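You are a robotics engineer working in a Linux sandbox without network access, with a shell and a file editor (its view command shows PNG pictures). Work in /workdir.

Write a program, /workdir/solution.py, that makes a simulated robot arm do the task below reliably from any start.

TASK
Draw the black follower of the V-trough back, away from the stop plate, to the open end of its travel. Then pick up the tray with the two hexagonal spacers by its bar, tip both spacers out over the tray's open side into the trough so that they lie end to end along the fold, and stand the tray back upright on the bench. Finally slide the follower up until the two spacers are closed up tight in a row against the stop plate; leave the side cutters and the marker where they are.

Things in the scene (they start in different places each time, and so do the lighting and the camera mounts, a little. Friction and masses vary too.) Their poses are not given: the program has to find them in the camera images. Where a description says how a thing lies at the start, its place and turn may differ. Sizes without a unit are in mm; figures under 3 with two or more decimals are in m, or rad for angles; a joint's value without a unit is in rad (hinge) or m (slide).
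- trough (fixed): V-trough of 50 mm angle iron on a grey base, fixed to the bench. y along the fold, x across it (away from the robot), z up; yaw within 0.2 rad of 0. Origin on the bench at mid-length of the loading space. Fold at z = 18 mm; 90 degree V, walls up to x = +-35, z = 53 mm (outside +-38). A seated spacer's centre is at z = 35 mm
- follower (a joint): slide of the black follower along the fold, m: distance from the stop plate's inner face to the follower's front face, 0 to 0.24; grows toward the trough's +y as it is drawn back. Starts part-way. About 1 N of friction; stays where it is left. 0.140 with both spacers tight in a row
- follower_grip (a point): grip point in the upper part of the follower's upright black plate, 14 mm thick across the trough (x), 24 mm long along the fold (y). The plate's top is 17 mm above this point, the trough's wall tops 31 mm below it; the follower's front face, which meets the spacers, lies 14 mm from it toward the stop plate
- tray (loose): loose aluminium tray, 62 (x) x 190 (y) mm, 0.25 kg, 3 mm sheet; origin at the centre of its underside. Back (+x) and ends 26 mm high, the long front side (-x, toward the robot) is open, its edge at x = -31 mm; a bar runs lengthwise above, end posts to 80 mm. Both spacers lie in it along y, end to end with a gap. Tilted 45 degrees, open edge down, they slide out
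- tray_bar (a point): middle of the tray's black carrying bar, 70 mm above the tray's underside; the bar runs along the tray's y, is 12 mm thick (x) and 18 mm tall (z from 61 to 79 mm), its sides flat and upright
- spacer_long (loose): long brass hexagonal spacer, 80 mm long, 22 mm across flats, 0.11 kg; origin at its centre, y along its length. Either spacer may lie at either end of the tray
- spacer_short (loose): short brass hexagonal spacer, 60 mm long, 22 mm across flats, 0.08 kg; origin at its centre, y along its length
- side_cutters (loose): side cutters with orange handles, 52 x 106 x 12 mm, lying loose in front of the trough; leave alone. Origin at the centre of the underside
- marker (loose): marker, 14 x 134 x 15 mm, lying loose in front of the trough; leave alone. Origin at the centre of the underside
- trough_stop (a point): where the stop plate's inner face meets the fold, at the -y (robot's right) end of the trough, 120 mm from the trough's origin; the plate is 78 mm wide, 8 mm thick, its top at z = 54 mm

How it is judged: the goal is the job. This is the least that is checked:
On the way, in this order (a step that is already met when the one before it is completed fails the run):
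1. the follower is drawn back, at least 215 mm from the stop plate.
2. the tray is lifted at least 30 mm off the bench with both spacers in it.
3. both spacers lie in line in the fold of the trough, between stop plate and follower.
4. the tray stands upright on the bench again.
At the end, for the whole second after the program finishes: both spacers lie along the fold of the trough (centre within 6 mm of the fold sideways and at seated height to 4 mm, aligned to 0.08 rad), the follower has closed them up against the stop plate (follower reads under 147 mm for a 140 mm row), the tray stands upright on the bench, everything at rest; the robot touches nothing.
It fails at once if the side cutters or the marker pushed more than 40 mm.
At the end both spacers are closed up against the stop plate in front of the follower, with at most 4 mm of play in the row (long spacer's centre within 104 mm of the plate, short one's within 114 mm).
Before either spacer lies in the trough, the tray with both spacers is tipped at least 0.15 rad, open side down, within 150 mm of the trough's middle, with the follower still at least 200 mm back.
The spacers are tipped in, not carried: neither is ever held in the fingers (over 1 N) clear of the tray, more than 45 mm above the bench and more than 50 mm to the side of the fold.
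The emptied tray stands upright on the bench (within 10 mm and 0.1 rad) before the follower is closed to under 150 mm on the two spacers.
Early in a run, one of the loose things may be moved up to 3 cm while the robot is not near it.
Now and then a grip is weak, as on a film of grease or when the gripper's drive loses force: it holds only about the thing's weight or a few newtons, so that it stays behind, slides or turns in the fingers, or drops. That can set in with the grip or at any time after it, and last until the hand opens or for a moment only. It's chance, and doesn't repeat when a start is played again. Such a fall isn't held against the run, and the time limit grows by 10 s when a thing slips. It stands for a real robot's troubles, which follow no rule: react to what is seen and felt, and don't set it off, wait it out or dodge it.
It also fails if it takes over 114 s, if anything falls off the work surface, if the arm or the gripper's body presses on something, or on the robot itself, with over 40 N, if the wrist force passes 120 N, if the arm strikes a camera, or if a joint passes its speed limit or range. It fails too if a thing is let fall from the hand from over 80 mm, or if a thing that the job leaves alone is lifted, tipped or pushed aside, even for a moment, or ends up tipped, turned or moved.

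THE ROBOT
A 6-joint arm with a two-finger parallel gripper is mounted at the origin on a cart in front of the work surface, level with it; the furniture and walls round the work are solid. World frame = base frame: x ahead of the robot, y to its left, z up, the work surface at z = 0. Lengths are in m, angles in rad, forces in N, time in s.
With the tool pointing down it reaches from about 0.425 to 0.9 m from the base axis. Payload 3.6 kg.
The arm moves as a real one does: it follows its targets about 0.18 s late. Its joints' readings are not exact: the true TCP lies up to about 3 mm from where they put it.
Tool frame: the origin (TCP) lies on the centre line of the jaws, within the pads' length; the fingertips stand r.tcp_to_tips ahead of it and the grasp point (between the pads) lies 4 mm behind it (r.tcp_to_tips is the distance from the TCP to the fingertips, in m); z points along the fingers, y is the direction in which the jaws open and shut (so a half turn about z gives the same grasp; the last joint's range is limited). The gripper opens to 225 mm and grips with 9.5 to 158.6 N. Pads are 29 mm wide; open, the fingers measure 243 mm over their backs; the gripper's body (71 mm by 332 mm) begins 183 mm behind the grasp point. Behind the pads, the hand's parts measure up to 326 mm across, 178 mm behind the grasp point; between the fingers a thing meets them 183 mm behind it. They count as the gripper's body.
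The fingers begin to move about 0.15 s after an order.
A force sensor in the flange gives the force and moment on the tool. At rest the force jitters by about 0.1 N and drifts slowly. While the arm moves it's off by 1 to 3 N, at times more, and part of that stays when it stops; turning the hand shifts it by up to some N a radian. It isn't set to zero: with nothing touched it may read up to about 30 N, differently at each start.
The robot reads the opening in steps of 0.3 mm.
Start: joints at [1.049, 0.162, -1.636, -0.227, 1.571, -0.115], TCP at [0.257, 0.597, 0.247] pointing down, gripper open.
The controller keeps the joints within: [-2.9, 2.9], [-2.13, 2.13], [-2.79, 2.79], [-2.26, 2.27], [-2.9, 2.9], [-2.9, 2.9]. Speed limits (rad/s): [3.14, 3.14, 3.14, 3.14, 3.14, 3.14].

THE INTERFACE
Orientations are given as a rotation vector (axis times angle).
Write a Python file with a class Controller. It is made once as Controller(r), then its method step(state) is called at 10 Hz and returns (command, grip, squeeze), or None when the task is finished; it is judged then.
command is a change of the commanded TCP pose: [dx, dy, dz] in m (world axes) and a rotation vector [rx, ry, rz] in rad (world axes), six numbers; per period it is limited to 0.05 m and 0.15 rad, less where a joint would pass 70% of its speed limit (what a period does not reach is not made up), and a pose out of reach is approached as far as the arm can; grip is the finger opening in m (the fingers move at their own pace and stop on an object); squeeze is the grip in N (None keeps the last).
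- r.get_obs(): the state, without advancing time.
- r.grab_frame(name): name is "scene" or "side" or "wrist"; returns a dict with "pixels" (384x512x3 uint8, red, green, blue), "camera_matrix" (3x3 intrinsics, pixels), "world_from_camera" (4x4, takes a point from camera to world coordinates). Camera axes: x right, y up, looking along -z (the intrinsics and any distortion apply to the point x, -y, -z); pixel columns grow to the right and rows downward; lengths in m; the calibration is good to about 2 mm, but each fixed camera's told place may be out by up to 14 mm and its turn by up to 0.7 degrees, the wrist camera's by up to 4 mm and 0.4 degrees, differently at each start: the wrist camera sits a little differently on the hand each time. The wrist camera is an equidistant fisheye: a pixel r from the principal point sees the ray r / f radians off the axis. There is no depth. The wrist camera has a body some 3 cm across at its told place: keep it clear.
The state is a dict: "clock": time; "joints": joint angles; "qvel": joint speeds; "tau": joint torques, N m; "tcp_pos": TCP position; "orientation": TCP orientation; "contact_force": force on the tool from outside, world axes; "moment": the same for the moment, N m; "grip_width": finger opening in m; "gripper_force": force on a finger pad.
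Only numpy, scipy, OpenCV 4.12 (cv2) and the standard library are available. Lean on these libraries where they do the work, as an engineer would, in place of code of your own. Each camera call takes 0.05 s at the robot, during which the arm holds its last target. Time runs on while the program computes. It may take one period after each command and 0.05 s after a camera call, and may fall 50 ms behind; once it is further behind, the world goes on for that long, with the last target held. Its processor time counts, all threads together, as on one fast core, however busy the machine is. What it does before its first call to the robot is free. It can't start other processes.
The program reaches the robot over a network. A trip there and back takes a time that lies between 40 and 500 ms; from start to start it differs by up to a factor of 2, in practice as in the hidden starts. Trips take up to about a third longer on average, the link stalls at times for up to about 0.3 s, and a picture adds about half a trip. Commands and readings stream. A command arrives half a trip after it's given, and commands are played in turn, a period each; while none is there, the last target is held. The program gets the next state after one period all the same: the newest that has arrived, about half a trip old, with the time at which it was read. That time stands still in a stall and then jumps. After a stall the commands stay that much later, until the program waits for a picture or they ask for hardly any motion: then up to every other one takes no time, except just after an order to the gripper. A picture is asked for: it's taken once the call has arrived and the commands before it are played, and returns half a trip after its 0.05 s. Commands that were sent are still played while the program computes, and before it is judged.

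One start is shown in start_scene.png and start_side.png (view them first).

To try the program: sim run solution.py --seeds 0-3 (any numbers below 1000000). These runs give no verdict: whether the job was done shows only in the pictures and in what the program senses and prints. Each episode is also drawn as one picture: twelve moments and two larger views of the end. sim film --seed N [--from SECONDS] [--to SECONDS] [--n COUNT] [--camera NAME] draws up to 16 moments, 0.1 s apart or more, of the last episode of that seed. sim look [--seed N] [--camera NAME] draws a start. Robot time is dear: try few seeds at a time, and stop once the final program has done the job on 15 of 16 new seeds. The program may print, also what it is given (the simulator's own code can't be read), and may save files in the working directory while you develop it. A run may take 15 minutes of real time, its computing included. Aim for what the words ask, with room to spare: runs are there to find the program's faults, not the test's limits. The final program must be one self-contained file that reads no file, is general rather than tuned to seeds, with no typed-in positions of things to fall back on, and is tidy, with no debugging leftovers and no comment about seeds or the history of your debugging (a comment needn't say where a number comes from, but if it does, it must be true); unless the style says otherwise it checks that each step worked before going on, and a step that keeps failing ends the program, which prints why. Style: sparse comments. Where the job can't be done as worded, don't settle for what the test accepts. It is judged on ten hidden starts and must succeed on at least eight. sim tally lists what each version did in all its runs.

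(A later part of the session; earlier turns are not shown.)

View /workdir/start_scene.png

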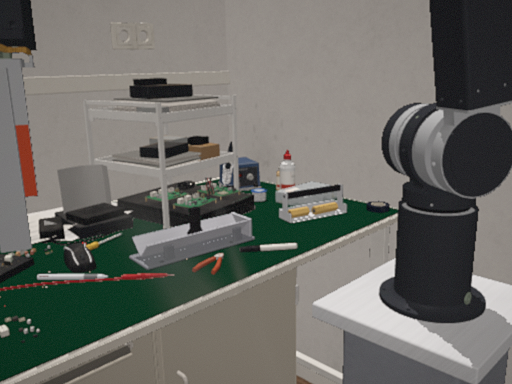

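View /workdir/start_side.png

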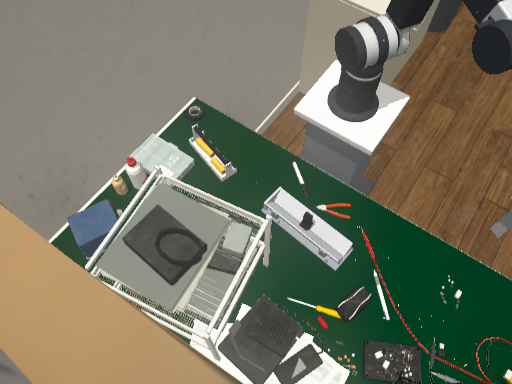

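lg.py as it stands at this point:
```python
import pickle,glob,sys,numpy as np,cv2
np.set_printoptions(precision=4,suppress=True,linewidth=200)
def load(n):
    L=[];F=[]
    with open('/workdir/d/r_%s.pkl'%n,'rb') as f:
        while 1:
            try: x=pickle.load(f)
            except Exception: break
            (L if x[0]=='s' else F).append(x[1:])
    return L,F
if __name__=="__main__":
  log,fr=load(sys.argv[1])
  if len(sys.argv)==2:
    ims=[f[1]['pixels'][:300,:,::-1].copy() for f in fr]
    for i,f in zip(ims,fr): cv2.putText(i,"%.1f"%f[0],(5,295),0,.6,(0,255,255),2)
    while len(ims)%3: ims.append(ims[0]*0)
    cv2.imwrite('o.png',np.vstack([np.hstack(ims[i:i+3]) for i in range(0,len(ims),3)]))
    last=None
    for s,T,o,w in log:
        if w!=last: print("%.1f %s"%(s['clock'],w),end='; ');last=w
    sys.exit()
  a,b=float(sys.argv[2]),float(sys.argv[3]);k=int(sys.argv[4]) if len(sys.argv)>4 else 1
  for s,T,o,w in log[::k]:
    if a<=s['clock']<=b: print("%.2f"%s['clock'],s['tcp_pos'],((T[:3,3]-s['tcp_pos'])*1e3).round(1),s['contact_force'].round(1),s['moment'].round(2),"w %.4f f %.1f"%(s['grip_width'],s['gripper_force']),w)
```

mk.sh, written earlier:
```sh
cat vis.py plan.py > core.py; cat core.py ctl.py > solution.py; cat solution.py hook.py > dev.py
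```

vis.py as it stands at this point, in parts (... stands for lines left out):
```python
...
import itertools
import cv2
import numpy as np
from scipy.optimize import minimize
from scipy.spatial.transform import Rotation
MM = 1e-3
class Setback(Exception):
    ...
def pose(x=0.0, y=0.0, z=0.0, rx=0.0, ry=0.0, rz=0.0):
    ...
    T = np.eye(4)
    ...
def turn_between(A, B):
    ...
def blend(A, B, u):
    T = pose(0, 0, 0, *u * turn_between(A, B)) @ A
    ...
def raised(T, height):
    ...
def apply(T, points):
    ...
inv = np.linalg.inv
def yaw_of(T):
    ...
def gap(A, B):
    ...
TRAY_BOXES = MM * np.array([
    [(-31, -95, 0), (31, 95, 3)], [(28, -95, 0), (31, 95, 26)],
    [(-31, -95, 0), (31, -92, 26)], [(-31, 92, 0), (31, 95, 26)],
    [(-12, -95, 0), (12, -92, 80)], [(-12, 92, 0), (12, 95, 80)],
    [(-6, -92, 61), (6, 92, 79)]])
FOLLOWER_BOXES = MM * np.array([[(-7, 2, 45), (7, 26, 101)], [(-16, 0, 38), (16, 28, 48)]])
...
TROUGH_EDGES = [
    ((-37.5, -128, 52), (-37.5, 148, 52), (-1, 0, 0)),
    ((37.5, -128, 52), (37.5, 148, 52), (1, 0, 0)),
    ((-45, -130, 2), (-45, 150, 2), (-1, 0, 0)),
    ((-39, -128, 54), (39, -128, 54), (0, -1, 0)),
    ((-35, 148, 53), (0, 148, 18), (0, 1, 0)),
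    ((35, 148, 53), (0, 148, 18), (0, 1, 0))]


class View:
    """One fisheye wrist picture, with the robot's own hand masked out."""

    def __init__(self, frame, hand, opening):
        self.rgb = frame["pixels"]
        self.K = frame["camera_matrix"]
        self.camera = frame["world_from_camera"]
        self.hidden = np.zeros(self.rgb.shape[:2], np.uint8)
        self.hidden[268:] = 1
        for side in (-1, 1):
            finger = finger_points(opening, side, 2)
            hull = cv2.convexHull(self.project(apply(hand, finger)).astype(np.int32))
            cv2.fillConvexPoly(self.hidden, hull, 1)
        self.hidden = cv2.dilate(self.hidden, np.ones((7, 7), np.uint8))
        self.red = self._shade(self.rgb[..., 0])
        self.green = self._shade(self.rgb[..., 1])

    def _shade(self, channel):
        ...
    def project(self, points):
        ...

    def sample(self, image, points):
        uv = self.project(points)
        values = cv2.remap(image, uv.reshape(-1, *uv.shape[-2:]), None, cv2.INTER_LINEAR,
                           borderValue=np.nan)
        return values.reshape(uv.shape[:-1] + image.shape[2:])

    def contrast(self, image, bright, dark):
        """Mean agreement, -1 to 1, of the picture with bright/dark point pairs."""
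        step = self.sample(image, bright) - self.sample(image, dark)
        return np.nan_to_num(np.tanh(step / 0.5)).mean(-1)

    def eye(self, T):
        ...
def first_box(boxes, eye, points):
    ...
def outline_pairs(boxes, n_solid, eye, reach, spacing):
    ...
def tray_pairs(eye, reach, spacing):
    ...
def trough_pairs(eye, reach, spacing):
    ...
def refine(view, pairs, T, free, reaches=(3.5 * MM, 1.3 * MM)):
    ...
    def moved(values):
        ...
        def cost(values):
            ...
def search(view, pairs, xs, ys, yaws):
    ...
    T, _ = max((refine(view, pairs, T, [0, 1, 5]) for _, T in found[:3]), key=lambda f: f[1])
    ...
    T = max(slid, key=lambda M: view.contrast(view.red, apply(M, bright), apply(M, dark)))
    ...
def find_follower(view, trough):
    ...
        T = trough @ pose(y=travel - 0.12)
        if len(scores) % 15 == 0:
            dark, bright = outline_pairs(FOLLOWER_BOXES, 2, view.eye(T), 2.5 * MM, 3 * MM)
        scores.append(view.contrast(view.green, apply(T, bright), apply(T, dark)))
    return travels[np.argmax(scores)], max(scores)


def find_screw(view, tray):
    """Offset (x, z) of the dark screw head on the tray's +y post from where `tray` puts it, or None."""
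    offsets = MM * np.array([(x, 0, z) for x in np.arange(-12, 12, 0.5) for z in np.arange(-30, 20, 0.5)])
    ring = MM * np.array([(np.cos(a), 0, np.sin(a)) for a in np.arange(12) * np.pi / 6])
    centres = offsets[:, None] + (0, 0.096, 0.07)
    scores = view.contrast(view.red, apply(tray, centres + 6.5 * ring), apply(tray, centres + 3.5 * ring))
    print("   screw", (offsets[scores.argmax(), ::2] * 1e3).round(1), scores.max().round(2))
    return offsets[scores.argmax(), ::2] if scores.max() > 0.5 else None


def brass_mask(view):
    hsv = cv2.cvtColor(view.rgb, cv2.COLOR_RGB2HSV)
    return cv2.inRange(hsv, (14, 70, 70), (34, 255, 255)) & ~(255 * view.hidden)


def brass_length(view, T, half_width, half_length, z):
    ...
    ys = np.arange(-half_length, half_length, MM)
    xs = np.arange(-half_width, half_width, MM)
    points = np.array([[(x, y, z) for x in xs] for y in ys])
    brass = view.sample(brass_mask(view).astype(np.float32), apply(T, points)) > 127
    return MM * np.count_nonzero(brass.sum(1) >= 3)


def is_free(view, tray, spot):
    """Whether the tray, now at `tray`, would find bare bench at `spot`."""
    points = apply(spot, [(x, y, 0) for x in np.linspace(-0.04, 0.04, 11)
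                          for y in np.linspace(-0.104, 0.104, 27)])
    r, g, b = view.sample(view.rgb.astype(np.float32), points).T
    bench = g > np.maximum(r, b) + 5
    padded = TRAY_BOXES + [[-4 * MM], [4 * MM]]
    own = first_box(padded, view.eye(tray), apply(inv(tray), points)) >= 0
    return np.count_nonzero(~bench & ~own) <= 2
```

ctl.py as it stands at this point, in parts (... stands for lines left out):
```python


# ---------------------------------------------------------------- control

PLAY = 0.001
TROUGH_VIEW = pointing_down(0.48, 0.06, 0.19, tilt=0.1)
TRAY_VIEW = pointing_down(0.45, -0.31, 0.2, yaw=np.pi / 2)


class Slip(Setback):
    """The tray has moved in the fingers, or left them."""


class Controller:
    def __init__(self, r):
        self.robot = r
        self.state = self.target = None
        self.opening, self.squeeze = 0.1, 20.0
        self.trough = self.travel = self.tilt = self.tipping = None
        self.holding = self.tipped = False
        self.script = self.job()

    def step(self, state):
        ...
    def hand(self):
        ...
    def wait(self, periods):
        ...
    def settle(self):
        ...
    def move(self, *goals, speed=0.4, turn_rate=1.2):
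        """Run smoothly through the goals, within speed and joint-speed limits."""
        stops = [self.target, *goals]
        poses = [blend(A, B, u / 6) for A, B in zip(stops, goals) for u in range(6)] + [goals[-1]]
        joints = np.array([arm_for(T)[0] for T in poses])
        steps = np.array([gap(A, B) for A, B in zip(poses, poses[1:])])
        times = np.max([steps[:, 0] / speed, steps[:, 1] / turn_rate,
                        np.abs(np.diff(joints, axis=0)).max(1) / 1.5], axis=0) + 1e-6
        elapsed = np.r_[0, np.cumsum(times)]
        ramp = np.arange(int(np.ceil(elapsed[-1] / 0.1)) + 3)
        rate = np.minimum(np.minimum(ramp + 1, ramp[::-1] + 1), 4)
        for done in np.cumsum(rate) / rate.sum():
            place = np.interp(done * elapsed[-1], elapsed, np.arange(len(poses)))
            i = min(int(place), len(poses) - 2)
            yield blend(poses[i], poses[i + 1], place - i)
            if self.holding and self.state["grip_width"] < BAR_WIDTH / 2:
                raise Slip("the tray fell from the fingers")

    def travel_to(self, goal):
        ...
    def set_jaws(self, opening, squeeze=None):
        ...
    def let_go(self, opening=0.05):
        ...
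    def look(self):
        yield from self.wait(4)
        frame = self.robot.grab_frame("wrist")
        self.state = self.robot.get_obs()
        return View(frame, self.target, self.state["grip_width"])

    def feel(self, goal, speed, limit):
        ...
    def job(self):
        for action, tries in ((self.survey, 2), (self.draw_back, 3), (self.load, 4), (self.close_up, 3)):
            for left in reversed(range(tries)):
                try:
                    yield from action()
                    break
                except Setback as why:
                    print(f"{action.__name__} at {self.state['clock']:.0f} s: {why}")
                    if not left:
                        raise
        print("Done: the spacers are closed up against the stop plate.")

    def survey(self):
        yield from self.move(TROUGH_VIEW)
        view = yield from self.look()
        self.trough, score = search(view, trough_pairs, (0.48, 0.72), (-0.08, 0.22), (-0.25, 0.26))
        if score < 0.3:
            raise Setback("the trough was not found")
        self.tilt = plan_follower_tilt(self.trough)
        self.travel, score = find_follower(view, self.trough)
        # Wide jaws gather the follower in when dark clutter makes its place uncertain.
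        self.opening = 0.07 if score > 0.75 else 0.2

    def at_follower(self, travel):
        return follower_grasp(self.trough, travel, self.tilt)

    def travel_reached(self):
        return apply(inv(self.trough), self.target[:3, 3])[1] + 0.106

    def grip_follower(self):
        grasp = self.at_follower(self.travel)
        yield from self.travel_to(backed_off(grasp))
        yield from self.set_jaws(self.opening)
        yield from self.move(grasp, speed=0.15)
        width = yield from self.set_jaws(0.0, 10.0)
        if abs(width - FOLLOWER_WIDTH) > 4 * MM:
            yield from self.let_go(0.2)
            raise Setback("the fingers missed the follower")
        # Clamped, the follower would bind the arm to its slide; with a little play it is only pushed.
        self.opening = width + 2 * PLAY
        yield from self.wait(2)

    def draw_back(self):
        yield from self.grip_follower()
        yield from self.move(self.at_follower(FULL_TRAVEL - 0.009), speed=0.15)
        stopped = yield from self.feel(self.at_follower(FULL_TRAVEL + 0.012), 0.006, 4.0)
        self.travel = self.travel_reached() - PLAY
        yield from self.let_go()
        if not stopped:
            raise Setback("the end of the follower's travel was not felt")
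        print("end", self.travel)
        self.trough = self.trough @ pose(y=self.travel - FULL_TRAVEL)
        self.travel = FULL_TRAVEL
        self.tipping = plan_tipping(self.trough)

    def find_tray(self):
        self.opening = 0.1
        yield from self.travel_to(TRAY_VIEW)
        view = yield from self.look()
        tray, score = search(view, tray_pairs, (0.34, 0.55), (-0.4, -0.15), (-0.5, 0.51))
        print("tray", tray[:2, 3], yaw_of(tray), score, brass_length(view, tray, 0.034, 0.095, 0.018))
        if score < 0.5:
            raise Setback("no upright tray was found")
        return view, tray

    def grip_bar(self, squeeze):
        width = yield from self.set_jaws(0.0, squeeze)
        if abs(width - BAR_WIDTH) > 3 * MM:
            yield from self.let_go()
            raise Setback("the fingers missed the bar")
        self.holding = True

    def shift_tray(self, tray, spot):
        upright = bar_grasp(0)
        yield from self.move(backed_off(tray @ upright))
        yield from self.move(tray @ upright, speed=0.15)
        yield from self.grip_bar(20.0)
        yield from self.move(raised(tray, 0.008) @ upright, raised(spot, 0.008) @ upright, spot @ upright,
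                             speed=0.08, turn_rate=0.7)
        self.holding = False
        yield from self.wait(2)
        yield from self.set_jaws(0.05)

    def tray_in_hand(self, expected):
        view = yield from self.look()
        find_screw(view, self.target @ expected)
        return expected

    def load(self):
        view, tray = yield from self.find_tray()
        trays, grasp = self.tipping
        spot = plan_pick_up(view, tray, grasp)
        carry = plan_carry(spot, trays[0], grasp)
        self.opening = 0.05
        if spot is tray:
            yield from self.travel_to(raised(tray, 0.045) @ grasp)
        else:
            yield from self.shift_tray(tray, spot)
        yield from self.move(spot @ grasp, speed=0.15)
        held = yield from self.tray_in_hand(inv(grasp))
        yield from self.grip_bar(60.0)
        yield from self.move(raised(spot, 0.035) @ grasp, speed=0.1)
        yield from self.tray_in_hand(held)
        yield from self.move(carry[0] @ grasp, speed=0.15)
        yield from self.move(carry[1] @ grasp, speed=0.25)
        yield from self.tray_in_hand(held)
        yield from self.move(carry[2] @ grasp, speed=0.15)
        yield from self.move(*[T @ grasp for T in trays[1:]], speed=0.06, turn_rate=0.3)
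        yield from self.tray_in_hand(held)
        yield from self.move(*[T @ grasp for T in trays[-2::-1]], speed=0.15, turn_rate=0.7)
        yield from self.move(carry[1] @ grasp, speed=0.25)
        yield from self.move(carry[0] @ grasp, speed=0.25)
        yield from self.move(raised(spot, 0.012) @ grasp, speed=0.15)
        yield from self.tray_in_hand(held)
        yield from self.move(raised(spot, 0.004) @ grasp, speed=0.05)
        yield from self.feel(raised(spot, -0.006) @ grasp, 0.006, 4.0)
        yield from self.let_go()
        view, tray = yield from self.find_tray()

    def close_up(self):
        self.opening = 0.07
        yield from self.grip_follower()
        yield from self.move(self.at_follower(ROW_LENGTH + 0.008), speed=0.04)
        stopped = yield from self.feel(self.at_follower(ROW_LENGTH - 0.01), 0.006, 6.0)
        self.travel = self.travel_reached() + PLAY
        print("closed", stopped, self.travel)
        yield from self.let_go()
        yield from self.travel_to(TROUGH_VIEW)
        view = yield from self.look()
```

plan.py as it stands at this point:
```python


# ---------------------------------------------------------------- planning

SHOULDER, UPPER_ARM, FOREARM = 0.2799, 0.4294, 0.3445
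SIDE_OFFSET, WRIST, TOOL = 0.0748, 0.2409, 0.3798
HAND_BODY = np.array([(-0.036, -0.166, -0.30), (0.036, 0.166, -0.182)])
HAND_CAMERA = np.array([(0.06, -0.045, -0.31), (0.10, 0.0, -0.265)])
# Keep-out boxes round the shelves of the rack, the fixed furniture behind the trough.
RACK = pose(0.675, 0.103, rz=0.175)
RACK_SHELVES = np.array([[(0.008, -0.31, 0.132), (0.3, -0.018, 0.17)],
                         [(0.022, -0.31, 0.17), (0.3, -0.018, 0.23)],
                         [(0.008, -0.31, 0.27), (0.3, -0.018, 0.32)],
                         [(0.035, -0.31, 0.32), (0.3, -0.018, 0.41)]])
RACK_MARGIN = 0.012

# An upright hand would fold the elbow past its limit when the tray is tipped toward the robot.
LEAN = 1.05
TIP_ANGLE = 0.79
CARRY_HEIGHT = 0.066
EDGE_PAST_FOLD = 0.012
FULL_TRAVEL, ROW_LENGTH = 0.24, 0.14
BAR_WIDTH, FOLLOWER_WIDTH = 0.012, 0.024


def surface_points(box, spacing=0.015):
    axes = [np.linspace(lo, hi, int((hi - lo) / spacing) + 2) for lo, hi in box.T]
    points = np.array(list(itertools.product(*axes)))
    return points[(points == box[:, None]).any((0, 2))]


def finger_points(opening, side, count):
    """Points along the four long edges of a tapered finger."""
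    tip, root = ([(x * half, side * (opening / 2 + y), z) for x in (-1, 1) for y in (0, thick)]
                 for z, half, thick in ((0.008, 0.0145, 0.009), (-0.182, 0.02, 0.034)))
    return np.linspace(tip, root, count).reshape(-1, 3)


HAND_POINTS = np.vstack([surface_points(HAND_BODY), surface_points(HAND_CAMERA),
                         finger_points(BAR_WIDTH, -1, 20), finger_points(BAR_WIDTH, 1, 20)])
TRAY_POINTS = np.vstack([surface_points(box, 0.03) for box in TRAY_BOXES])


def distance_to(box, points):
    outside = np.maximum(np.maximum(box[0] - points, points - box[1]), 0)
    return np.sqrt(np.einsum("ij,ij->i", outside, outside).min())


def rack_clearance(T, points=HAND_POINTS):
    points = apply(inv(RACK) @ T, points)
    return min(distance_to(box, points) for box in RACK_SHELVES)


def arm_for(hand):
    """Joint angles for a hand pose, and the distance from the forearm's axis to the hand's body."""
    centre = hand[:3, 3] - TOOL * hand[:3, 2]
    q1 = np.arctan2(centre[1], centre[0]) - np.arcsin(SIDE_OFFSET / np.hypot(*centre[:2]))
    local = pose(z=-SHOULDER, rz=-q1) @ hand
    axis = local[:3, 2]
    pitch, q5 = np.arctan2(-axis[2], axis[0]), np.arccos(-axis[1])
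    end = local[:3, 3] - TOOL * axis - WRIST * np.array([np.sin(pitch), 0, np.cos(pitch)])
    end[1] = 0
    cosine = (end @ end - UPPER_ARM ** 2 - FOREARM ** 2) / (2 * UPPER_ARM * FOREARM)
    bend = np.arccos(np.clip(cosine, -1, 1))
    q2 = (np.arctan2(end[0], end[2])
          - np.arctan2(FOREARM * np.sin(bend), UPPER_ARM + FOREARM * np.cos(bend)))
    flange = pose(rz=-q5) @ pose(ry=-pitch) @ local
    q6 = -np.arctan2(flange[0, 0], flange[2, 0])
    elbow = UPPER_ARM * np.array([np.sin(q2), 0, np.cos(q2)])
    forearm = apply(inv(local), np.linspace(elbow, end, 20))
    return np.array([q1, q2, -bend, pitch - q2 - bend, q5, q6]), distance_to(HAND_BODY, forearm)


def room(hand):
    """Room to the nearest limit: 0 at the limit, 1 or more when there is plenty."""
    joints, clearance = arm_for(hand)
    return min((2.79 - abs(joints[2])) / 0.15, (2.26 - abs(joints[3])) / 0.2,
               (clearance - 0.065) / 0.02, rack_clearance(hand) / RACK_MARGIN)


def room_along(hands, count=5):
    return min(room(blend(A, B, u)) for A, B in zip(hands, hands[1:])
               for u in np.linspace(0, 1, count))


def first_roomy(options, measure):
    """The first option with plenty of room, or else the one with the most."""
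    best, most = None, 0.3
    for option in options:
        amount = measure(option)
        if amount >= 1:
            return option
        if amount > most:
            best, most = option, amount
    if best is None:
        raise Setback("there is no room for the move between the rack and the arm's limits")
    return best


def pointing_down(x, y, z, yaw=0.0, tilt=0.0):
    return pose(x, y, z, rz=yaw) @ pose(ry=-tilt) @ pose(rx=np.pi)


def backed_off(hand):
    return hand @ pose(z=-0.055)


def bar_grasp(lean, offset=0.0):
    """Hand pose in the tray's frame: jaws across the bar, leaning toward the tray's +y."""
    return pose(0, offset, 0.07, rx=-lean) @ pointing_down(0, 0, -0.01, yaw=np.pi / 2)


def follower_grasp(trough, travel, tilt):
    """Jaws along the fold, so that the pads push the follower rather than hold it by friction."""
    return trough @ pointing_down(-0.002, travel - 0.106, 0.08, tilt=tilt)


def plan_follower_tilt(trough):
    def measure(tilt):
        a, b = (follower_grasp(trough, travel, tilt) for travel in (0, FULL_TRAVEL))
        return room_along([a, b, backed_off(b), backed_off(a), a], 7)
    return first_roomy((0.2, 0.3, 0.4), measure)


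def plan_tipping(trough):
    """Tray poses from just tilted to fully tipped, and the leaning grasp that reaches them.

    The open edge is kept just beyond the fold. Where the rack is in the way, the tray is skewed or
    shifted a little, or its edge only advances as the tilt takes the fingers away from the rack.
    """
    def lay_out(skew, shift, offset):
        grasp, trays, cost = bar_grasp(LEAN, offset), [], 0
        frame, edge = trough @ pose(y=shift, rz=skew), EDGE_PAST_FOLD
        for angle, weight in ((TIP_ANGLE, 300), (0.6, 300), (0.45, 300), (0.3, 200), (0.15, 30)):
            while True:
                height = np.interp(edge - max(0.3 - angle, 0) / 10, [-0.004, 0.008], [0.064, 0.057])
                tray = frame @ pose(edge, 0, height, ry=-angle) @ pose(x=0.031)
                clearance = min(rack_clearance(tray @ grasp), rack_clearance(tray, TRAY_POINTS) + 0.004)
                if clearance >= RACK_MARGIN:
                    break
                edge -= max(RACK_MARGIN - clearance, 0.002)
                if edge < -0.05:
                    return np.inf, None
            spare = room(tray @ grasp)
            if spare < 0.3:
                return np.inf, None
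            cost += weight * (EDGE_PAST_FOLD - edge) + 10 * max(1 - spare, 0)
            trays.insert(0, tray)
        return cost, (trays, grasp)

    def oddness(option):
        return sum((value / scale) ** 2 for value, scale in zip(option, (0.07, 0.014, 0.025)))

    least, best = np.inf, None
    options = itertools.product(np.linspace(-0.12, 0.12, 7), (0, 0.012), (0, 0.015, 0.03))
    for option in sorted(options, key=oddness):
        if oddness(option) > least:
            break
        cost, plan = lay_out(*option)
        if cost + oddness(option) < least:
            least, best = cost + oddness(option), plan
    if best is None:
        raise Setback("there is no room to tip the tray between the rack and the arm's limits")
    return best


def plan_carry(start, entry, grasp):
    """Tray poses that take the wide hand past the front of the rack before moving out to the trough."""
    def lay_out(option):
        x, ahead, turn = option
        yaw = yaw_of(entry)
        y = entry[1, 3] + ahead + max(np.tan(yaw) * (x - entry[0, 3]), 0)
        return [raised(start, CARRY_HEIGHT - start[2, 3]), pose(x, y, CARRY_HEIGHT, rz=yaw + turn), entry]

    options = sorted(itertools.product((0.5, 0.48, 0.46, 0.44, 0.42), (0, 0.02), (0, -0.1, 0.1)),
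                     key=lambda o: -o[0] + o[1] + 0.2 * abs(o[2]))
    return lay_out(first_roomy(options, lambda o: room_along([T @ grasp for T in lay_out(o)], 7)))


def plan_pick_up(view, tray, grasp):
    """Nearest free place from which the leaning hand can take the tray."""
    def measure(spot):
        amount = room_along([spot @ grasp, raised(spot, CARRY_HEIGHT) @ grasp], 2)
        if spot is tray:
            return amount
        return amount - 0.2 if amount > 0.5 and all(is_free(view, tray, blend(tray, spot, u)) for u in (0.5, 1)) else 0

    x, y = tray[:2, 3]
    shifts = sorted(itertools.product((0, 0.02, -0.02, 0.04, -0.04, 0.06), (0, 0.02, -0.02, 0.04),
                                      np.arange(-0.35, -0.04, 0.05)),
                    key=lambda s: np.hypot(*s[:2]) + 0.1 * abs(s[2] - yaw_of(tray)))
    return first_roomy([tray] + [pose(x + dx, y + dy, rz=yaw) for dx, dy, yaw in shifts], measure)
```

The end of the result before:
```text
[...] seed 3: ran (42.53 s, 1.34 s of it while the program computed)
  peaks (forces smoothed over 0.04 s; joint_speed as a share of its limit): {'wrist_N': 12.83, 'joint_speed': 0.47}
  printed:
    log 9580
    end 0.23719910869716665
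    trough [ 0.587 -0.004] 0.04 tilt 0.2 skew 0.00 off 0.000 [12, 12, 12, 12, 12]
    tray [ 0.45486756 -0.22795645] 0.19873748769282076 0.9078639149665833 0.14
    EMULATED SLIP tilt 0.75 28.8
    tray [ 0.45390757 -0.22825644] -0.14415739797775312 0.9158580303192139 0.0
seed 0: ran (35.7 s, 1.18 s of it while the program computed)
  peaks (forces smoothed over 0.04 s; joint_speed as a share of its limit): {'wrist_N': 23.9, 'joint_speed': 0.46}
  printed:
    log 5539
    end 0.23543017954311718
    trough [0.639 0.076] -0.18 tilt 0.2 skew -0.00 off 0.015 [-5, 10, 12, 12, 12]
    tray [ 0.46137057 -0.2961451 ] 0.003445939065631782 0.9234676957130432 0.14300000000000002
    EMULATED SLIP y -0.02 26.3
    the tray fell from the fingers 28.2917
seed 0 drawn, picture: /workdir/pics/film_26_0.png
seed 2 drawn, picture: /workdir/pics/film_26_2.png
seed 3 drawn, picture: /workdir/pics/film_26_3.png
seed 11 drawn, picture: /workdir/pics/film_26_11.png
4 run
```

```bash
cd /workdir; python3 - <<'E'
from lg import *
rows=[]
for n in ('1377','1145','9580','5539'):
    log,fr=load(n);ims=[f[1]['pixels'][:290,50:470,::-1].copy() for f in fr[-4:]]
    for i,f in zip(ims,fr[-4:]): cv2.putText(i,"%s %.1f"%(n,f[0]),(5,285),0,.6,(0,255,255),2)
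    rows.append(np.hstack(ims))
cv2.imwrite('o.png',np.vstack(rows))
E
python3 lg.py 1377 29.3 36 2 | cut -c1-6,52-; python3 lg.py 5539 26.3 28.5 | cut -c1-31,52-;  python3 lg.py 1145 29.7 32 2 | cut -c1-6,52-
```

View /workdir/o.png

```text
29.34 10.4  12.6 -13.7] [ 4.65 -0.19 -0.07] w 0.0116 f 60.0 load/move
29.55 9  11.6 -12.4] [ 4.66 -0.33  0.09] w 0.0116 f 60.0 load/move
29.75 8  12.1 -12.8] [ 4.65 -0.42  0.24] w 0.0116 f 60.0 load/move
29.93 2  11.9  -5.5] [ 2.74  0.12 -0.25] w 0.0125 f 4.9 load/move
30.14 11.7  15.6   5.2] [ 0.05  0.47 -0.47] w 0.0127 f 8.0 load/move
30.35 19.8  16.1  30. ] [-7.11  2.59 -2.84] w 0.0119 f 62.2 load/move
30.55 24.3  16.8  41.5] [-10.58   3.45  -4.51] w 0.0119 f 63.9 load/move
30.74 27.2  16.   40.3] [-10.41   3.52  -5.25] w 0.0119 f 63.8 load/move
30.93 26.6  15.9  29.6] [-7.44  3.04 -4.96] w 0.0119 f 62.5 load/move
31.12 20.7  15.5  11. ] [-1.92  1.97 -3.07] w 0.0116 f 60.2 load/move
31.32 13.1  12.4  -5.3] [ 2.71  0.9  -0.78] w 0.0116 f 59.3 load/move
31.54 11.2  12.5 -10.8] [4.31 0.67 0.11] w 0.0116 f 59.0 load/move
31.73 11.   12.9 -10.7] [4.32 0.8  0.14] w 0.0116 f 59.1 load/move
31.95 3  12.2 -11.3] [4.33 0.91 0.13] w 0.0116 f 59.1 load/move
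32.14 9  11.9 -10.9] [4.35 1.05 0.11] w 0.0116 f 59.1 load/tray_in_hand/look/wait
32.34 6  11.5 -12. ] [4.39 1.14 0.11] w 0.0116 f 59.1 load/tray_in_hand/look/wait
32.98 7  12.1 -11.6] [4.34 1.16 0.14] w 0.0116 f 59.1 load/move
33.19 7  12.2 -11.6] [4.37 1.16 0.15] w 0.0116 f 59.1 load/move
33.39 9  13.3 -11. ] [4.28 1.1  0.24] w 0.0116 f 59.1 load/move
33.58 1  11.1  -9.7] [3.77 0.74 0.31] w 0.0116 f 58.9 load/move
33.79 6  12.2 -10.8] [4.18 0.73 0.22] w 0.0116 f 59.1 load/move
33.97 3  12.7 -10.8] [4.22 0.56 0.09] w 0.0116 f 59.0 load/move
34.18 7  12.  -12.2] [4.2  0.22 0.1 ] w 0.0116 f 59.0 load/move
34.38 10.   11.5 -10.4] [ 4.11 -0.09  0.18] w 0.0116 f 59.0 load/move
34.58 -8.3  11.6 -10.3] [ 4.03 -0.33  0.31] w 0.0116 f 59.0 load/move
34.77 -5.1  12.4 -11.5] [ 4.05 -0.56  0.51] w 0.0116 f 58.9 load/move
34.99 .3 8.4 3.8] [-0.71 -2.75  3.56] w 0.0116 f 60.7 load/move
35.18 2.9 12.6 -3.8] [ 1.65 -1.99  2.34] w 0.0125 f 61.9 load/move
35.38  [-4.3 14.4 -5.4] [ 2.35 -1.84  1.97] w 0.0122 f 62.4 load/move
35.59  [-7.  17.2 -6.7] [ 3.22 -0.49  0.37] w 0.0091 f 0.0 load/move
35.78 12.1  15.6  -3.7] [ 2.97  0.15 -0.69] w 0.0006 f 2.2 look/wait
35.99  [-8.5 12.2 -8.2] [ 3.31 -0.42  0.04] w 0.0006 f 0.0 look/wait
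26.38 [ 0.4572 -0.1393  0.1326] [  4.1   6.  -32.7] [ 5.63 -1.47 -0.16] w 0.0116 f 60.0 load/move
26.47 [ 0.4568 -0.1166  0.1342] [  5.5   8.4 -32.6] [ 5.6  -1.54  0.02] w 0.0116 f 60.0 load/move
26.57 [ 0.4553 -0.0897  0.1346] [  4.6   8.  -33.7] [ 5.67 -1.5  -0.02] w 0.0116 f 60.0 load/move
26.67 [ 0.4541 -0.0671  0.1347] [  4.6  10.3 -32.6] [ 5.68 -1.49 -0.02] w 0.0116 f 60.0 load/move
26.74 [ 0.4531 -0.0485  0.1348] [  3.2   7.8 -33.7] [ 5.66 -1.45 -0.01] w 0.0116 f 60.0 load/move
26.86 [ 0.4518 -0.0198  0.1351] [  1.9   9.  -28.3] [ 4.1  -1.11 -0.08] w 0.0122 f 0.0 load/move
26.92 [ 0.4515 -0.0054  0.1355] [  4.4   9.7 -28.8] [ 4.09 -1.14  0.01] w 0.0125 f 0.0 load/move
26.92 [ 0.4515 -0.0054  0.1355] [  4.4   9.7 -28.8] [ 4.09 -1.14  0.01] w 0.0125 f 0.0 load/tray_in_hand/look/wait
27.17 [0.4482 0.0566 0.1358] [-4   7.8 -28. ] [ 4.11 -1.08 -0.02] w 0.0125 f 0.0 load/tray_in_hand/look/wait
27.27 [0.4468 0.0784 0.1358] [-4  12.7 -28.7] [ 4.4  -1.05 -0.14] w 0.0080 f 0.0 load/tray_in_hand/look/wait
27.38 [0.4457 0.0897 0.1354] [-6   8.2 -28.5] [ 4.01 -1.05  0.02] w 0.0008 f 0.0 load/tray_in_hand/look/wait
27.47 [0.4445 0.0989 0.1343] [ 1   8.8 -27.7] [ 4.09 -1.08  0.03] w 0.0006 f 0.0 load/move
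28.29 [0.4413 0.1309 0.1316] [     8.9 -28. ] [ 4.11 -1.08 -0.01] w 0.0006 f 0.0 look/wait
28.38 [0.4413 0.1309 0.1315] [ 1   8.7 -28.2] [ 4.13 -1.07 -0.02] w 0.0006 f 0.0 look/wait
28.42 [0.4413 0.1309 0.1315] [ 9   8.9 -28. ] [ 4.13 -1.05 -0.01] w 0.0006 f 0.0 look/wait
28.42 [0.4413 0.1309 0.1315] [ 9   8.9 -28. ] [ 4.13 -1.05 -0.01] w 0.0006 f 0.0 look/wait
29.82 -0.3  -3.8 -23.1] [4.37 0.21 0.  ] w 0.0116 f 60.0 load/move
30.02 -0.5  -4.7 -20.8] [ 3.9   0.4  -0.06] w 0.0116 f 60.0 load/move
30.22 -0.7  -3.1 -20.7] [ 3.92  0.51 -0.04] w 0.0116 f 60.0 load/move
30.43 -0.2  -3.8 -20.3] [3.92 0.61 0.01] w 0.0125 f 1.8 load/move
30.62 -1.   -3.7 -20.4] [ 3.95  0.71 -0.06] w 0.0125 f 2.2 load/move
30.82 -0.8  -4.2 -19.7] [ 3.99  0.8  -0.04] w 0.0116 f 59.9 load/move
31.02 -0.9  -4.3 -20.2] [ 3.99  0.89 -0.05] w 0.0116 f 59.9 load/move
31.21 3  -4.3 -19.6] [ 4.    1.   -0.04] w 0.0116 f 59.9 load/tray_in_hand/look/wait
31.43 8  -4.1 -19.3] [ 4.06  1.09 -0.03] w 0.0116 f 59.9 load/tray_in_hand/look/wait
31.62 9  -4.  -20. ] [ 4.05  1.15 -0.08] w 0.0116 f 59.9 load/move
```

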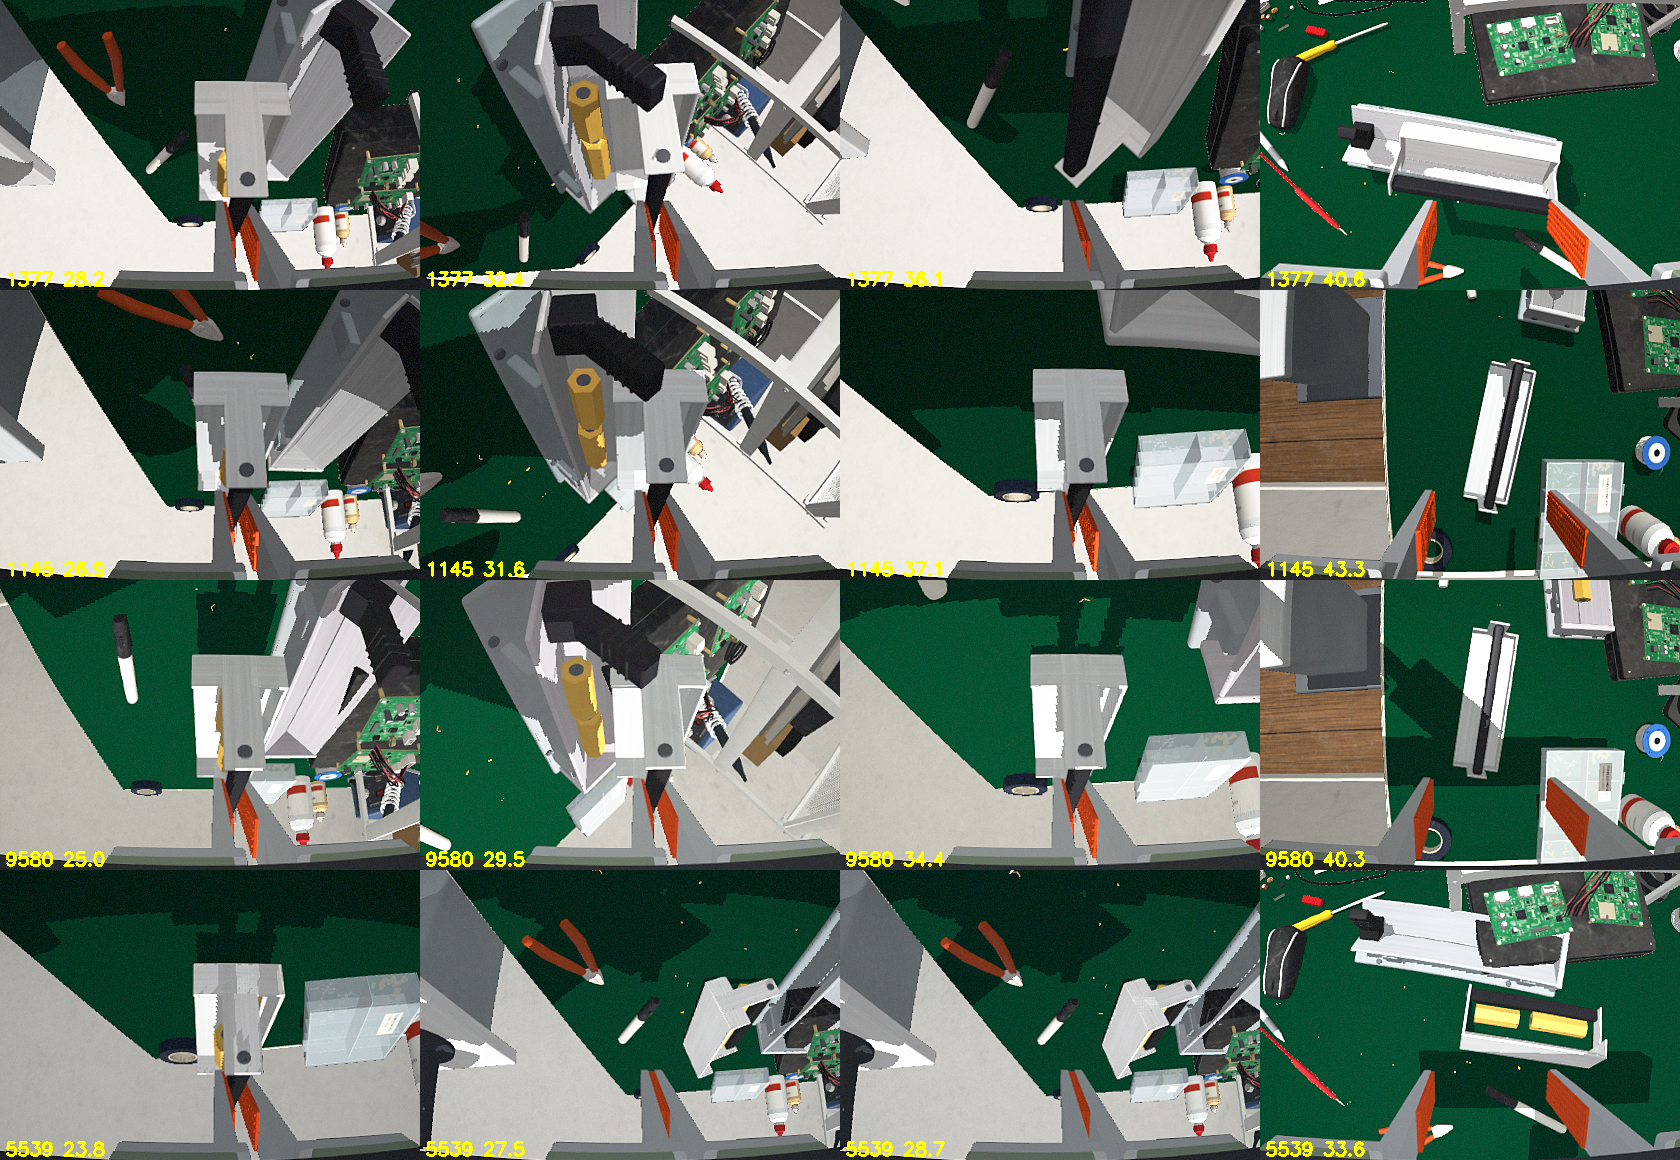

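```bash
cd /workdir; python3 - <<'E'
s=open('vis.py').read()
s=s.replace('''    def contrast(self, image, bright, dark):''','''    def contrast(self, image, bright, dark, scale=0.5):''').replace("step / 0.5","step / scale")
a=s.index("def find_screw");b=s.index("def brass_mask")
s=s[:a]+'''def find_screw(view, tray):
    """Offset (x, z) of the dark screw head on the tray's +y post from where `tray` puts it, or None."""
    offsets = MM * np.array([(x, 0, z) for x in np.arange(-12, 12, 0.5) for z in np.arange(-32, 24, 0.5)])
    ring = MM * np.array([(np.cos(a), 0, np.sin(a)) for a in np.arange(12) * np.pi / 6])
    centres = offsets[:, None] + (0, 0.096, 0.07)
    scores = view.contrast(view.red, apply(tray, centres + 6.5 * ring), apply(tray, centres + 3 * ring), 0.25)
    return offsets[scores.argmax(), ::2] if scores.max() > 0.6 else None


'''+s[b:]
a=s.index("def brass_mask");b=s.index("def is_free")
s=s[:a]+'''def holds_brass(view, tray):
    hsv = cv2.cvtColor(view.rgb, cv2.COLOR_RGB2HSV)
    brass = cv2.inRange(hsv, (14, 70, 70), (34, 255, 255)) * (view.hidden == 0)
    points = MM * np.array([[(x, y, 18) for x in range(-34, 34)] for y in range(-95, 95)])
    rows = np.count_nonzero(view.sample(np.float32(brass), apply(tray, points)) > 127, axis=1)
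    return np.count_nonzero(rows >= 3) > 25


'''+s[b:]
open('vis.py','w').write(s)

c=open('ctl.py').read()
c=c.replace("TRAY_VIEW = pointing_down(0.45, -0.31, 0.2, yaw=np.pi / 2)\n","TRAY_VIEW_Y = -0.31\n")
c=c.replace('''class Slip(Setback):
    """The tray has moved in the fingers, or left them."""''','''class Dropped(Setback):
    """The tray has left the fingers."""''')
c=c.replace("        self.holding = self.tipped = False\n","        self.holding = self.tipped = False\n        self.tray_y = TRAY_VIEW_Y\n")
c=c.replace('''            if self.holding and self.state["grip_width"] < BAR_WIDTH / 2:
                raise Slip("the tray fell from the fingers")
''','''            self.check_holding()

    def check_holding(self):
        if self.holding and self.state["grip_width"] < BAR_WIDTH / 2:
            raise Dropped("the tray left the fingers")
''')
c=c[:c.index("    def survey(self):")]+'''    def survey(self):
        yield from self.move(TROUGH_VIEW)
        view = yield from self.look()
        self.trough, score = search(view, trough_pairs, (0.48, 0.72), (-0.08, 0.22), (-0.25, 0.26))
        if score < 0.3:
            raise Setback("the trough was not found")
        self.tilt = plan_follower_tilt(self.trough)
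        travel, score = find_follower(view, self.trough)
        self.travel = travel if score > 0.75 else None

    def at_follower(self, travel):
        return follower_grasp(self.trough, travel, self.tilt)

    def take_follower(self):
        # Where dark clutter hides the follower, the jaws straddle its whole travel and gather it in.
        known = self.travel is not None
        self.opening = 0.07 if known else 0.22
        grasp = self.at_follower(self.travel if known else FULL_TRAVEL / 2)
        yield from self.travel_to(backed_off(grasp))
        yield from self.set_jaws(self.opening)
        yield from self.move(grasp, speed=0.15)
        yield from self.wait(1)
        width = yield from self.set_jaws(0.0, 10.0)
        if abs(width - FOLLOWER_WIDTH) > 4 * MM:
            self.travel = None
            yield from self.let_go()
            raise Setback("the fingers missed the follower")
        # Clamped, the follower would bind the arm to its slide; with a little play it is only pushed.
        self.opening = width + 2 * PLAY
        yield from self.wait(2)

    def leave_follower(self, direction):
        self.travel = apply(inv(self.at_follower(0)), self.target[:3, 3])[1] * -1 - direction * PLAY
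        yield from self.let_go()

    def draw_back(self):
        yield from self.take_follower()
        yield from self.move(self.at_follower(FULL_TRAVEL - 0.014), speed=0.15)
        stopped = yield from self.feel(self.at_follower(FULL_TRAVEL + 0.014), 0.007, 4.0)
        yield from self.leave_follower(1)
        if not stopped:
            raise Setback("the end of the follower's travel was not felt")
        self.trough = self.trough @ pose(y=self.travel - FULL_TRAVEL)
        self.travel = FULL_TRAVEL
        self.tipping = plan_tipping(self.trough)

    def find_tray(self):
        self.opening = 0.1
        for step in (0, -0.14, 0.14):
            y = np.clip(self.tray_y + step, TRAY_VIEW_Y, 0.1)
            yield from self.travel_to(pointing_down(0.45, y, 0.2, yaw=np.pi / 2))
            view = yield from self.look()
            tray, score = search(view, tray_pairs, (0.34, 0.56), (y - 0.09, y + 0.16), (-0.5, 0.51))
            if score > 0.58:
                self.tray_y = tray[1, 3] - 0.04
                return view, tray
        raise Setback("no upright tray was found on the bench")

    def grip_bar(self, squeeze):
        width = yield from self.set_jaws(0.0, squeeze)
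        if abs(width - BAR_WIDTH) > 3 * MM:
            yield from self.let_go()
            raise Setback("the fingers missed the bar")
        self.holding = True

    def shift_tray(self, tray, spot):
        upright = bar_grasp(0)
        yield from self.move(backed_off(tray @ upright))
        yield from self.move(tray @ upright, speed=0.15)
        yield from self.wait(1)
        yield from self.grip_bar(20.0)
        yield from self.move(*[T @ upright for T in (raised(tray, 0.008), raised(spot, 0.008), spot)],
                             speed=0.08, turn_rate=0.7)
        self.holding = False
        yield from self.wait(2)
        yield from self.set_jaws(0.05)

    def take_tray(self, view, tray, spot, grasp):
        """Grip the bar with the leaning hand; returns the pose of the tray as the camera sees it in the hand."""
        self.opening = 0.05
        if spot is tray:
            yield from self.travel_to(raised(tray, 0.045) @ grasp)
        else:
            yield from self.shift_tray(tray, spot)
        yield from self.move(spot @ grasp, speed=0.15)
        screw = find_screw((yield from self.look()), spot)
        if screw is None or np.abs(screw).max() > 9 * MM:
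            yield from self.let_go()
            raise Setback("the tray is not where the hand expected it")
        yield from self.grip_bar(60.0)
        return inv(grasp) @ pose(z=screw[1])

    def slippage(self, held):
        """How far the tray's near end has risen (+) or sunk (-) in the fingers."""
        screw = find_screw((yield from self.look()), self.target @ held)
        self.check_holding()
        slip = UNSEEN_SLIP if screw is None else screw[1]
        if abs(slip) < 3.5 * MM:
            return 0.0
        print(f"The tray has slipped by {slip / MM:.0f} mm." if screw is not None
              else "The tray cannot be seen in the hand.")
        return slip

    def put_down(self, spot, grasp, slip):
        yield from self.move(raised(spot, min(0.005 + 2 * abs(slip), HOVER_HEIGHT + abs(slip))) @ grasp, speed=0.1)
        yield from self.feel(raised(spot, -0.006) @ grasp, 0.008, 4.0)
        yield from self.let_go()

    def carry(self, trays, grasp, slip=0.0, **pace):
        """Take the tray through the given poses, higher by as much as it has slipped."""
        yield from self.move(*[T @ raised(grasp, abs(slip)) for T in trays], **pace)

    def empty_tray(self, view, tray):
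        tipping, grasp = self.tipping
        spot = plan_pick_up(view, tray, grasp)
        above, aside = plan_carry(spot, tipping[0], grasp)
        hover = raised(spot, HOVER_HEIGHT)
        held = yield from self.take_tray(view, tray, spot, grasp)

        yield from self.carry([hover], grasp, speed=0.1)
        slip = yield from self.slippage(held)
        if slip:
            yield from self.put_down(spot, grasp, slip)
            raise Setback("the grip on the bar did not hold")
        yield from self.carry([above], grasp, speed=0.15)
        yield from self.carry([aside], grasp, speed=0.25)
        slip = yield from self.slippage(held)

        # A tray that has only sunk can still be tipped; one that has swung is taken back.
        if slip <= 0:
            self.tipped = True
            # If the edge comes over the fold late, a brisk tip keeps the spacers aboard until it does.
            late = apply(inv(self.trough) @ tipping[1], (-0.031, 0, 0))[0] < -0.002
            yield from self.carry(tipping, grasp, slip, speed=0.1, turn_rate=0.8 if late else 0.35)
            slip = yield from self.slippage(held)
            yield from self.carry([*tipping[-2::-1], aside], grasp, slip, speed=0.2, turn_rate=0.7)
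        yield from self.carry([above], grasp, slip, speed=0.25)
        yield from self.carry([hover], grasp, slip, speed=0.15)
        slip = yield from self.slippage(held)
        yield from self.put_down(spot, grasp, slip)

    def load(self):
        view, tray = yield from self.find_tray()
        if holds_brass(view, tray):
            try:
                yield from self.empty_tray(view, tray)
            except Dropped:
                self.tray_y = self.state["tcp_pos"][1] - 0.06
                yield from self.let_go()
                yield from self.move(backed_off(self.target))
                raise
            view, tray = yield from self.find_tray()
            if holds_brass(view, tray):
                raise Setback("the tray is not empty yet")
        if not self.tipped:
            raise Setback("the spacers are not in the tray")

    def close_up(self):
        yield from self.take_follower()
        stopped = yield from self.feel(self.at_follower(ROW_LENGTH + 0.008), 0.025, 8.0)
        if not stopped:
            stopped = yield from self.feel(self.at_follower(ROW_LENGTH - 0.01), 0.006, 6.0)
        yield from self.leave_follower(-1)
        if not stopped:
            raise Setback("the follower did not meet a row of two spacers")
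        if abs(self.travel - ROW_LENGTH) > 3 * MM:
            raise Setback(f"the follower stopped {self.travel / MM:.0f} mm from the stop plate")
        yield from self.settle()
'''
c=c.replace("apply(inv(self.at_follower(0)), self.target[:3, 3])[1] * -1 - direction * PLAY","(self.target - self.at_follower(0))[:3, 3] @ self.trough[:3, 1] - direction * PLAY")
c=c.replace("PLAY = 0.001\n","PLAY = 0.001\nHOVER_HEIGHT = 0.035\nUNSEEN_SLIP = -0.012\n")
c=c.replace('''print("Done: the spacers are closed up against the stop plate.")''','''print(f"Done: the row against the stop plate measures {self.travel / MM:.1f} mm.")''')
c=c.replace("def take_tray(self, view, tray, spot, grasp)","def take_tray(self, tray, spot, grasp)").replace("self.take_tray(view, tray,","self.take_tray(tray,")
c=c.replace('"""Grip the bar with the leaning hand; returns the pose of the tray as the camera sees it in the hand."""','"""Grip the bar with the leaning hand. Returns the tray\'s pose in the hand, as the camera sees it."""')
open('ctl.py','w').write(c)
p=open('plan.py').read()
p=p.replace('''        return [raised(start, CARRY_HEIGHT - start[2, 3]), pose(x, y, CARRY_HEIGHT, rz=yaw + turn), entry]''','''        return raised(start, CARRY_HEIGHT), pose(x, y, CARRY_HEIGHT, rz=yaw + turn)

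    def measure(option):
        return room_along([T @ grasp for T in (*lay_out(option), entry)], 9)''').replace("first_roomy(options, lambda o: room_along([T @ grasp for T in lay_out(o)], 7))","first_roomy(options, measure)")
p=p.replace("(0, 0.02), (0, -0.1, 0.1))","(0, 0.02), (0, -0.1, 0.1, 0.2))")
open('plan.py','w').write(p)
E
sh mk.sh; python3 - <<'E'
from lg import *
import core,time
from core import *
for n in ('1377','1145','9580','5539','549'):
    log,fr=load(n)
    for t,F,H,w,wh,tr in fr:
        if 'tray_in_hand' in wh:
            v=View(F,H,w);g=plan_tipping(tr)[1];tray=H@inv(g)
            offsets = MM * np.array([(x, 0, z) for x in np.arange(-12, 12, 0.5) for z in np.arange(-32, 24, 0.5)])
            ring = MM * np.array([(np.cos(a), 0, np.sin(a)) for a in np.arange(12) * np.pi / 6])
            centres = offsets[:, None] + (0, 0.096, 0.07)
            sc = v.contrast(v.red, apply(tray, centres + 6.5 * ring), apply(tray, centres + 3 * ring), 0.25)
            o=offsets[sc.argmax()];print(n,round(t,1),o[::2]*1e3,sc.max().round(2),sc[np.linalg.norm(offsets-o,axis=1)>.005].max().round(2))
E
```

```bash
cd /workdir; cat > scr.py <<'E'
from lg import *
from core import *
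for n in sys.argv[1:]:
    log,fr=load(n);o_=[]
    for t,F,H,w,wh,tr in fr:
        if w<.06 and tr is not None:
            v=View(F,H,w);g=plan_tipping(tr)[1];tray=H@inv(g)
            offsets = MM * np.array([(x, 0, z) for x in np.arange(-12, 12, 0.5) for z in np.arange(-32, 24, 0.5)])
            ring = MM * np.array([(np.cos(a), 0, np.sin(a)) for a in np.arange(12) * np.pi / 6])
            centres = offsets[:, None] + (0, 0.096, 0.07)
            sc = v.contrast(v.red, apply(tray, centres + 6.5 * ring), apply(tray, centres + 3 * ring), 0.25)
            o=offsets[sc.argmax()];o_.append("%.0fs (%.1f,%.1f) %.2f/%.2f"%(t,*o[::2]*1e3,sc.max(),sc[np.linalg.norm(offsets-o,axis=1)>.005].max()))
    print(n,' | '.join(o_))
E
python3 scr.py 1377 1145 9580 5539 549
```

```text
1377 22s (2.0,1.0) 0.99/0.72 | 25s (1.0,1.0) 0.99/0.48 | 28s (1.5,2.0) 0.99/0.39 | 32s (0.0,-14.0) 0.99/0.70 | 36s (-7.5,-7.5) 0.69/0.54
1145 21s (3.0,1.5) 0.99/0.69 | 24s (1.0,1.0) 0.99/0.39 | 27s (1.5,1.5) 0.99/0.33 | 32s (2.0,-1.5) 0.99/0.45 | 37s (1.5,-1.0) 0.99/0.48
9580 20s (1.5,-1.5) 0.99/0.60 | 22s (0.0,-4.0) 0.98/0.39 | 25s (0.5,-3.0) 0.99/0.36 | 29s (1.0,-5.0) 0.99/0.37 | 34s (0.5,-4.5) 0.98/0.44
5539 21s (3.0,0.0) 0.99/0.63 | 24s (1.0,0.0) 0.74/0.41 | 27s (0.0,-28.5) 0.45/0.43 | 29s (-11.0,-20.0) 0.52/0.45
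549 17s (1.5,-0.5) 0.97/0.61 | 19s (2.0,-0.5) 0.97/0.25 | 22s (2.0,0.5) 0.97/0.25 | 27s (2.5,-1.0) 0.97/0.59 | 32s (1.5,-0.5) 0.97/0.29 | 51s (-8.0,-10.5) 0.28/0.25
```

```bash
cd /workdir; python3 - <<'E'
s=open('vis.py').read()
s=s.replace("def __init__(self, frame, hand, opening):","def __init__(self, frame, mount, opening):").replace('''        self.hidden = np.zeros''','''        self.hand = self.camera @ inv(mount)
        self.hidden = np.zeros''').replace("apply(hand, finger)","apply(self.hand, finger)")
s=s.replace('''def find_screw(view, tray):
    """Offset (x, z) of the dark screw head on the tray's +y post from where `tray` puts it, or None."""
''','''def find_screw(view, held):
    """Offset (x, z) of the dark screw head on the +y post of a tray at `held` in the hand, or None."""
    tray = view.hand @ held
''')
open('vis.py','w').write(s)
c=open('ctl.py').read()
c=c.replace("self.state = self.target = None","self.state = self.target = self.mount = None")
c=c.replace('''        yield from self.wait(4)
        frame = self.robot.grab_frame("wrist")
        self.state = self.robot.get_obs()
        return View(frame, self.target, self.state["grip_width"])''','''        yield from self.wait(3)
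        if self.mount is None:
            yield from self.settle()
        frame = self.robot.grab_frame("wrist")
        self.state = self.robot.get_obs()
        if self.mount is None:
            self.mount = inv(self.hand()) @ frame["world_from_camera"]
        return View(frame, self.mount, self.state["grip_width"])''')
c=c.replace("self.look()), spot)","self.look()), inv(grasp))").replace("self.look()), self.target @ held)","self.look()), held)")
open('ctl.py','w').write(c)
r=open('scr.py').read().replace("v=View(F,H,w);g=plan_tipping(tr)[1];tray=H@inv(g)","v=View(F,inv(fr[0][2])@fr[0][1]['world_from_camera'],w);g=plan_tipping(tr)[1];tray=v.hand@inv(g)")
open('scr.py','w').write(r)
E
sh mk.sh; python3 scr.py 9580 1145
(cat dev.py; echo "SCEN={(.535,.093):('tilt',.11,4),(.566,.028):('z',.07,9),(.587,0):('y',-.215,5),(.639,.076):('yback',-.2,6)}"; cat drop.py) > dev2.py; sim run dev2.py --seeds 11,2,3,0
```

```text
9580 20s (2.0,-1.5) 0.99/0.61 | 22s (-0.5,-4.0) 0.99/0.37 | 25s (-0.5,-4.0) 0.99/0.36 | 29s (-0.5,-5.0) 0.99/0.37 | 34s (-0.5,-5.0) 0.98/0.49
1145 21s (3.5,1.5) 0.99/0.68 | 24s (0.5,1.0) 0.99/0.33 | 27s (0.5,1.5) 0.99/0.39 | 32s (0.5,-1.5) 0.99/0.46 | 37s (0.5,-1.5) 0.99/0.40
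seed 11: ran (62.26 s, 2.12 s of it while the program computed)
  peaks (forces smoothed over 0.04 s; joint_speed as a share of its limit): {'wrist_N': 55.17, 'joint_speed': 0.47}
  printed:
    log 1377
    trough [0.535 0.093] -0.18 tilt 0.2 skew 0.00 off 0.000 [12, 12, 12, 12, 12]
    EMULATED SLIP tilt 0.11 30.3
    The tray has slipped by -16 mm.
    The tray has slipped by -16 mm.
    Done: the row against the stop plate measures 140.0 mm.
seed 2: ran (30.4 s, 2.1 s of it while the program computed)
  peaks (forces smoothed over 0.04 s; joint_speed as a share of its limit): {'wrist_N': 22.63, 'joint_speed': 0.47}
  printed:
    log 1145
    trough [0.566 0.028] -0.15 tilt 0.2 skew 0.00 off 0.000 [12, 12, 12, 12, 12]
    EMULATED SLIP z 0.07 24.7
    load at 29 s: the tray left the fingers
    load at 29 s: there is no room for the move between the rack and the arm's limits
    load at 29 s: there is no room for the move between the rack and the arm's limits
    load at 29 s: there is no room for the move between the rack and the arm's limits
    Giving up: there is no room for the move between the rack and the arm's limits
seed 3: ran (65.81 s, 1.44 s of it while the program computed)
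  peaks (forces smoothed over 0.04 s; joint_speed as a share of its limit): {'wrist_N': 18.04, 'joint_speed': 0.48}
  printed:
    log 9580
    trough [ 0.587 -0.004] 0.04 tilt 0.2 skew 0.00 off 0.000 [12, 12, 12, 12, 12]
    EMULATED SLIP y -0.215 24.1
    load at 27 s: the tray left the fingers
    Done: the row against the stop plate measures 140.1 mm.
seed 0: stopped at 41.77 s: the arm or the gripper's body pressed on something with over 40 N (gripper body/arm wrist3 on mesh_rack_c1) (41.77 s, 0.81 s of it while the program computed)
  peaks (forces smoothed over 0.04 s; joint_speed as a share of its limit): {'wrist_N': 42.53, 'joint_speed': 0.46}
  printed:
    log 5539
    trough [0.639 0.076] -0.18 tilt 0.2 skew -0.00 off 0.015 [-5, 10, 12, 12, 12]
    EMULATED SLIP yback -0.2 37.3
    load at 42 s: the tray left the fingers
    load at 42 s: there is no room for the move between the rack and the arm's limits
    load at 42 s: there is no room for the move between the rack and the arm's limits
    load at 42 s: there is no room for the move between the rack and the arm's limits
    Giving up: there is no room for the move between the rack and the arm's limits
seed 0 drawn, picture: /workdir/pics/film_30_0.png
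seed 2 drawn, picture: /workdir/pics/film_30_2.png
seed 3 drawn, picture: /workdir/pics/film_30_3.png
seed 11 drawn, picture: /workdir/pics/film_30_11.png
4 run
```

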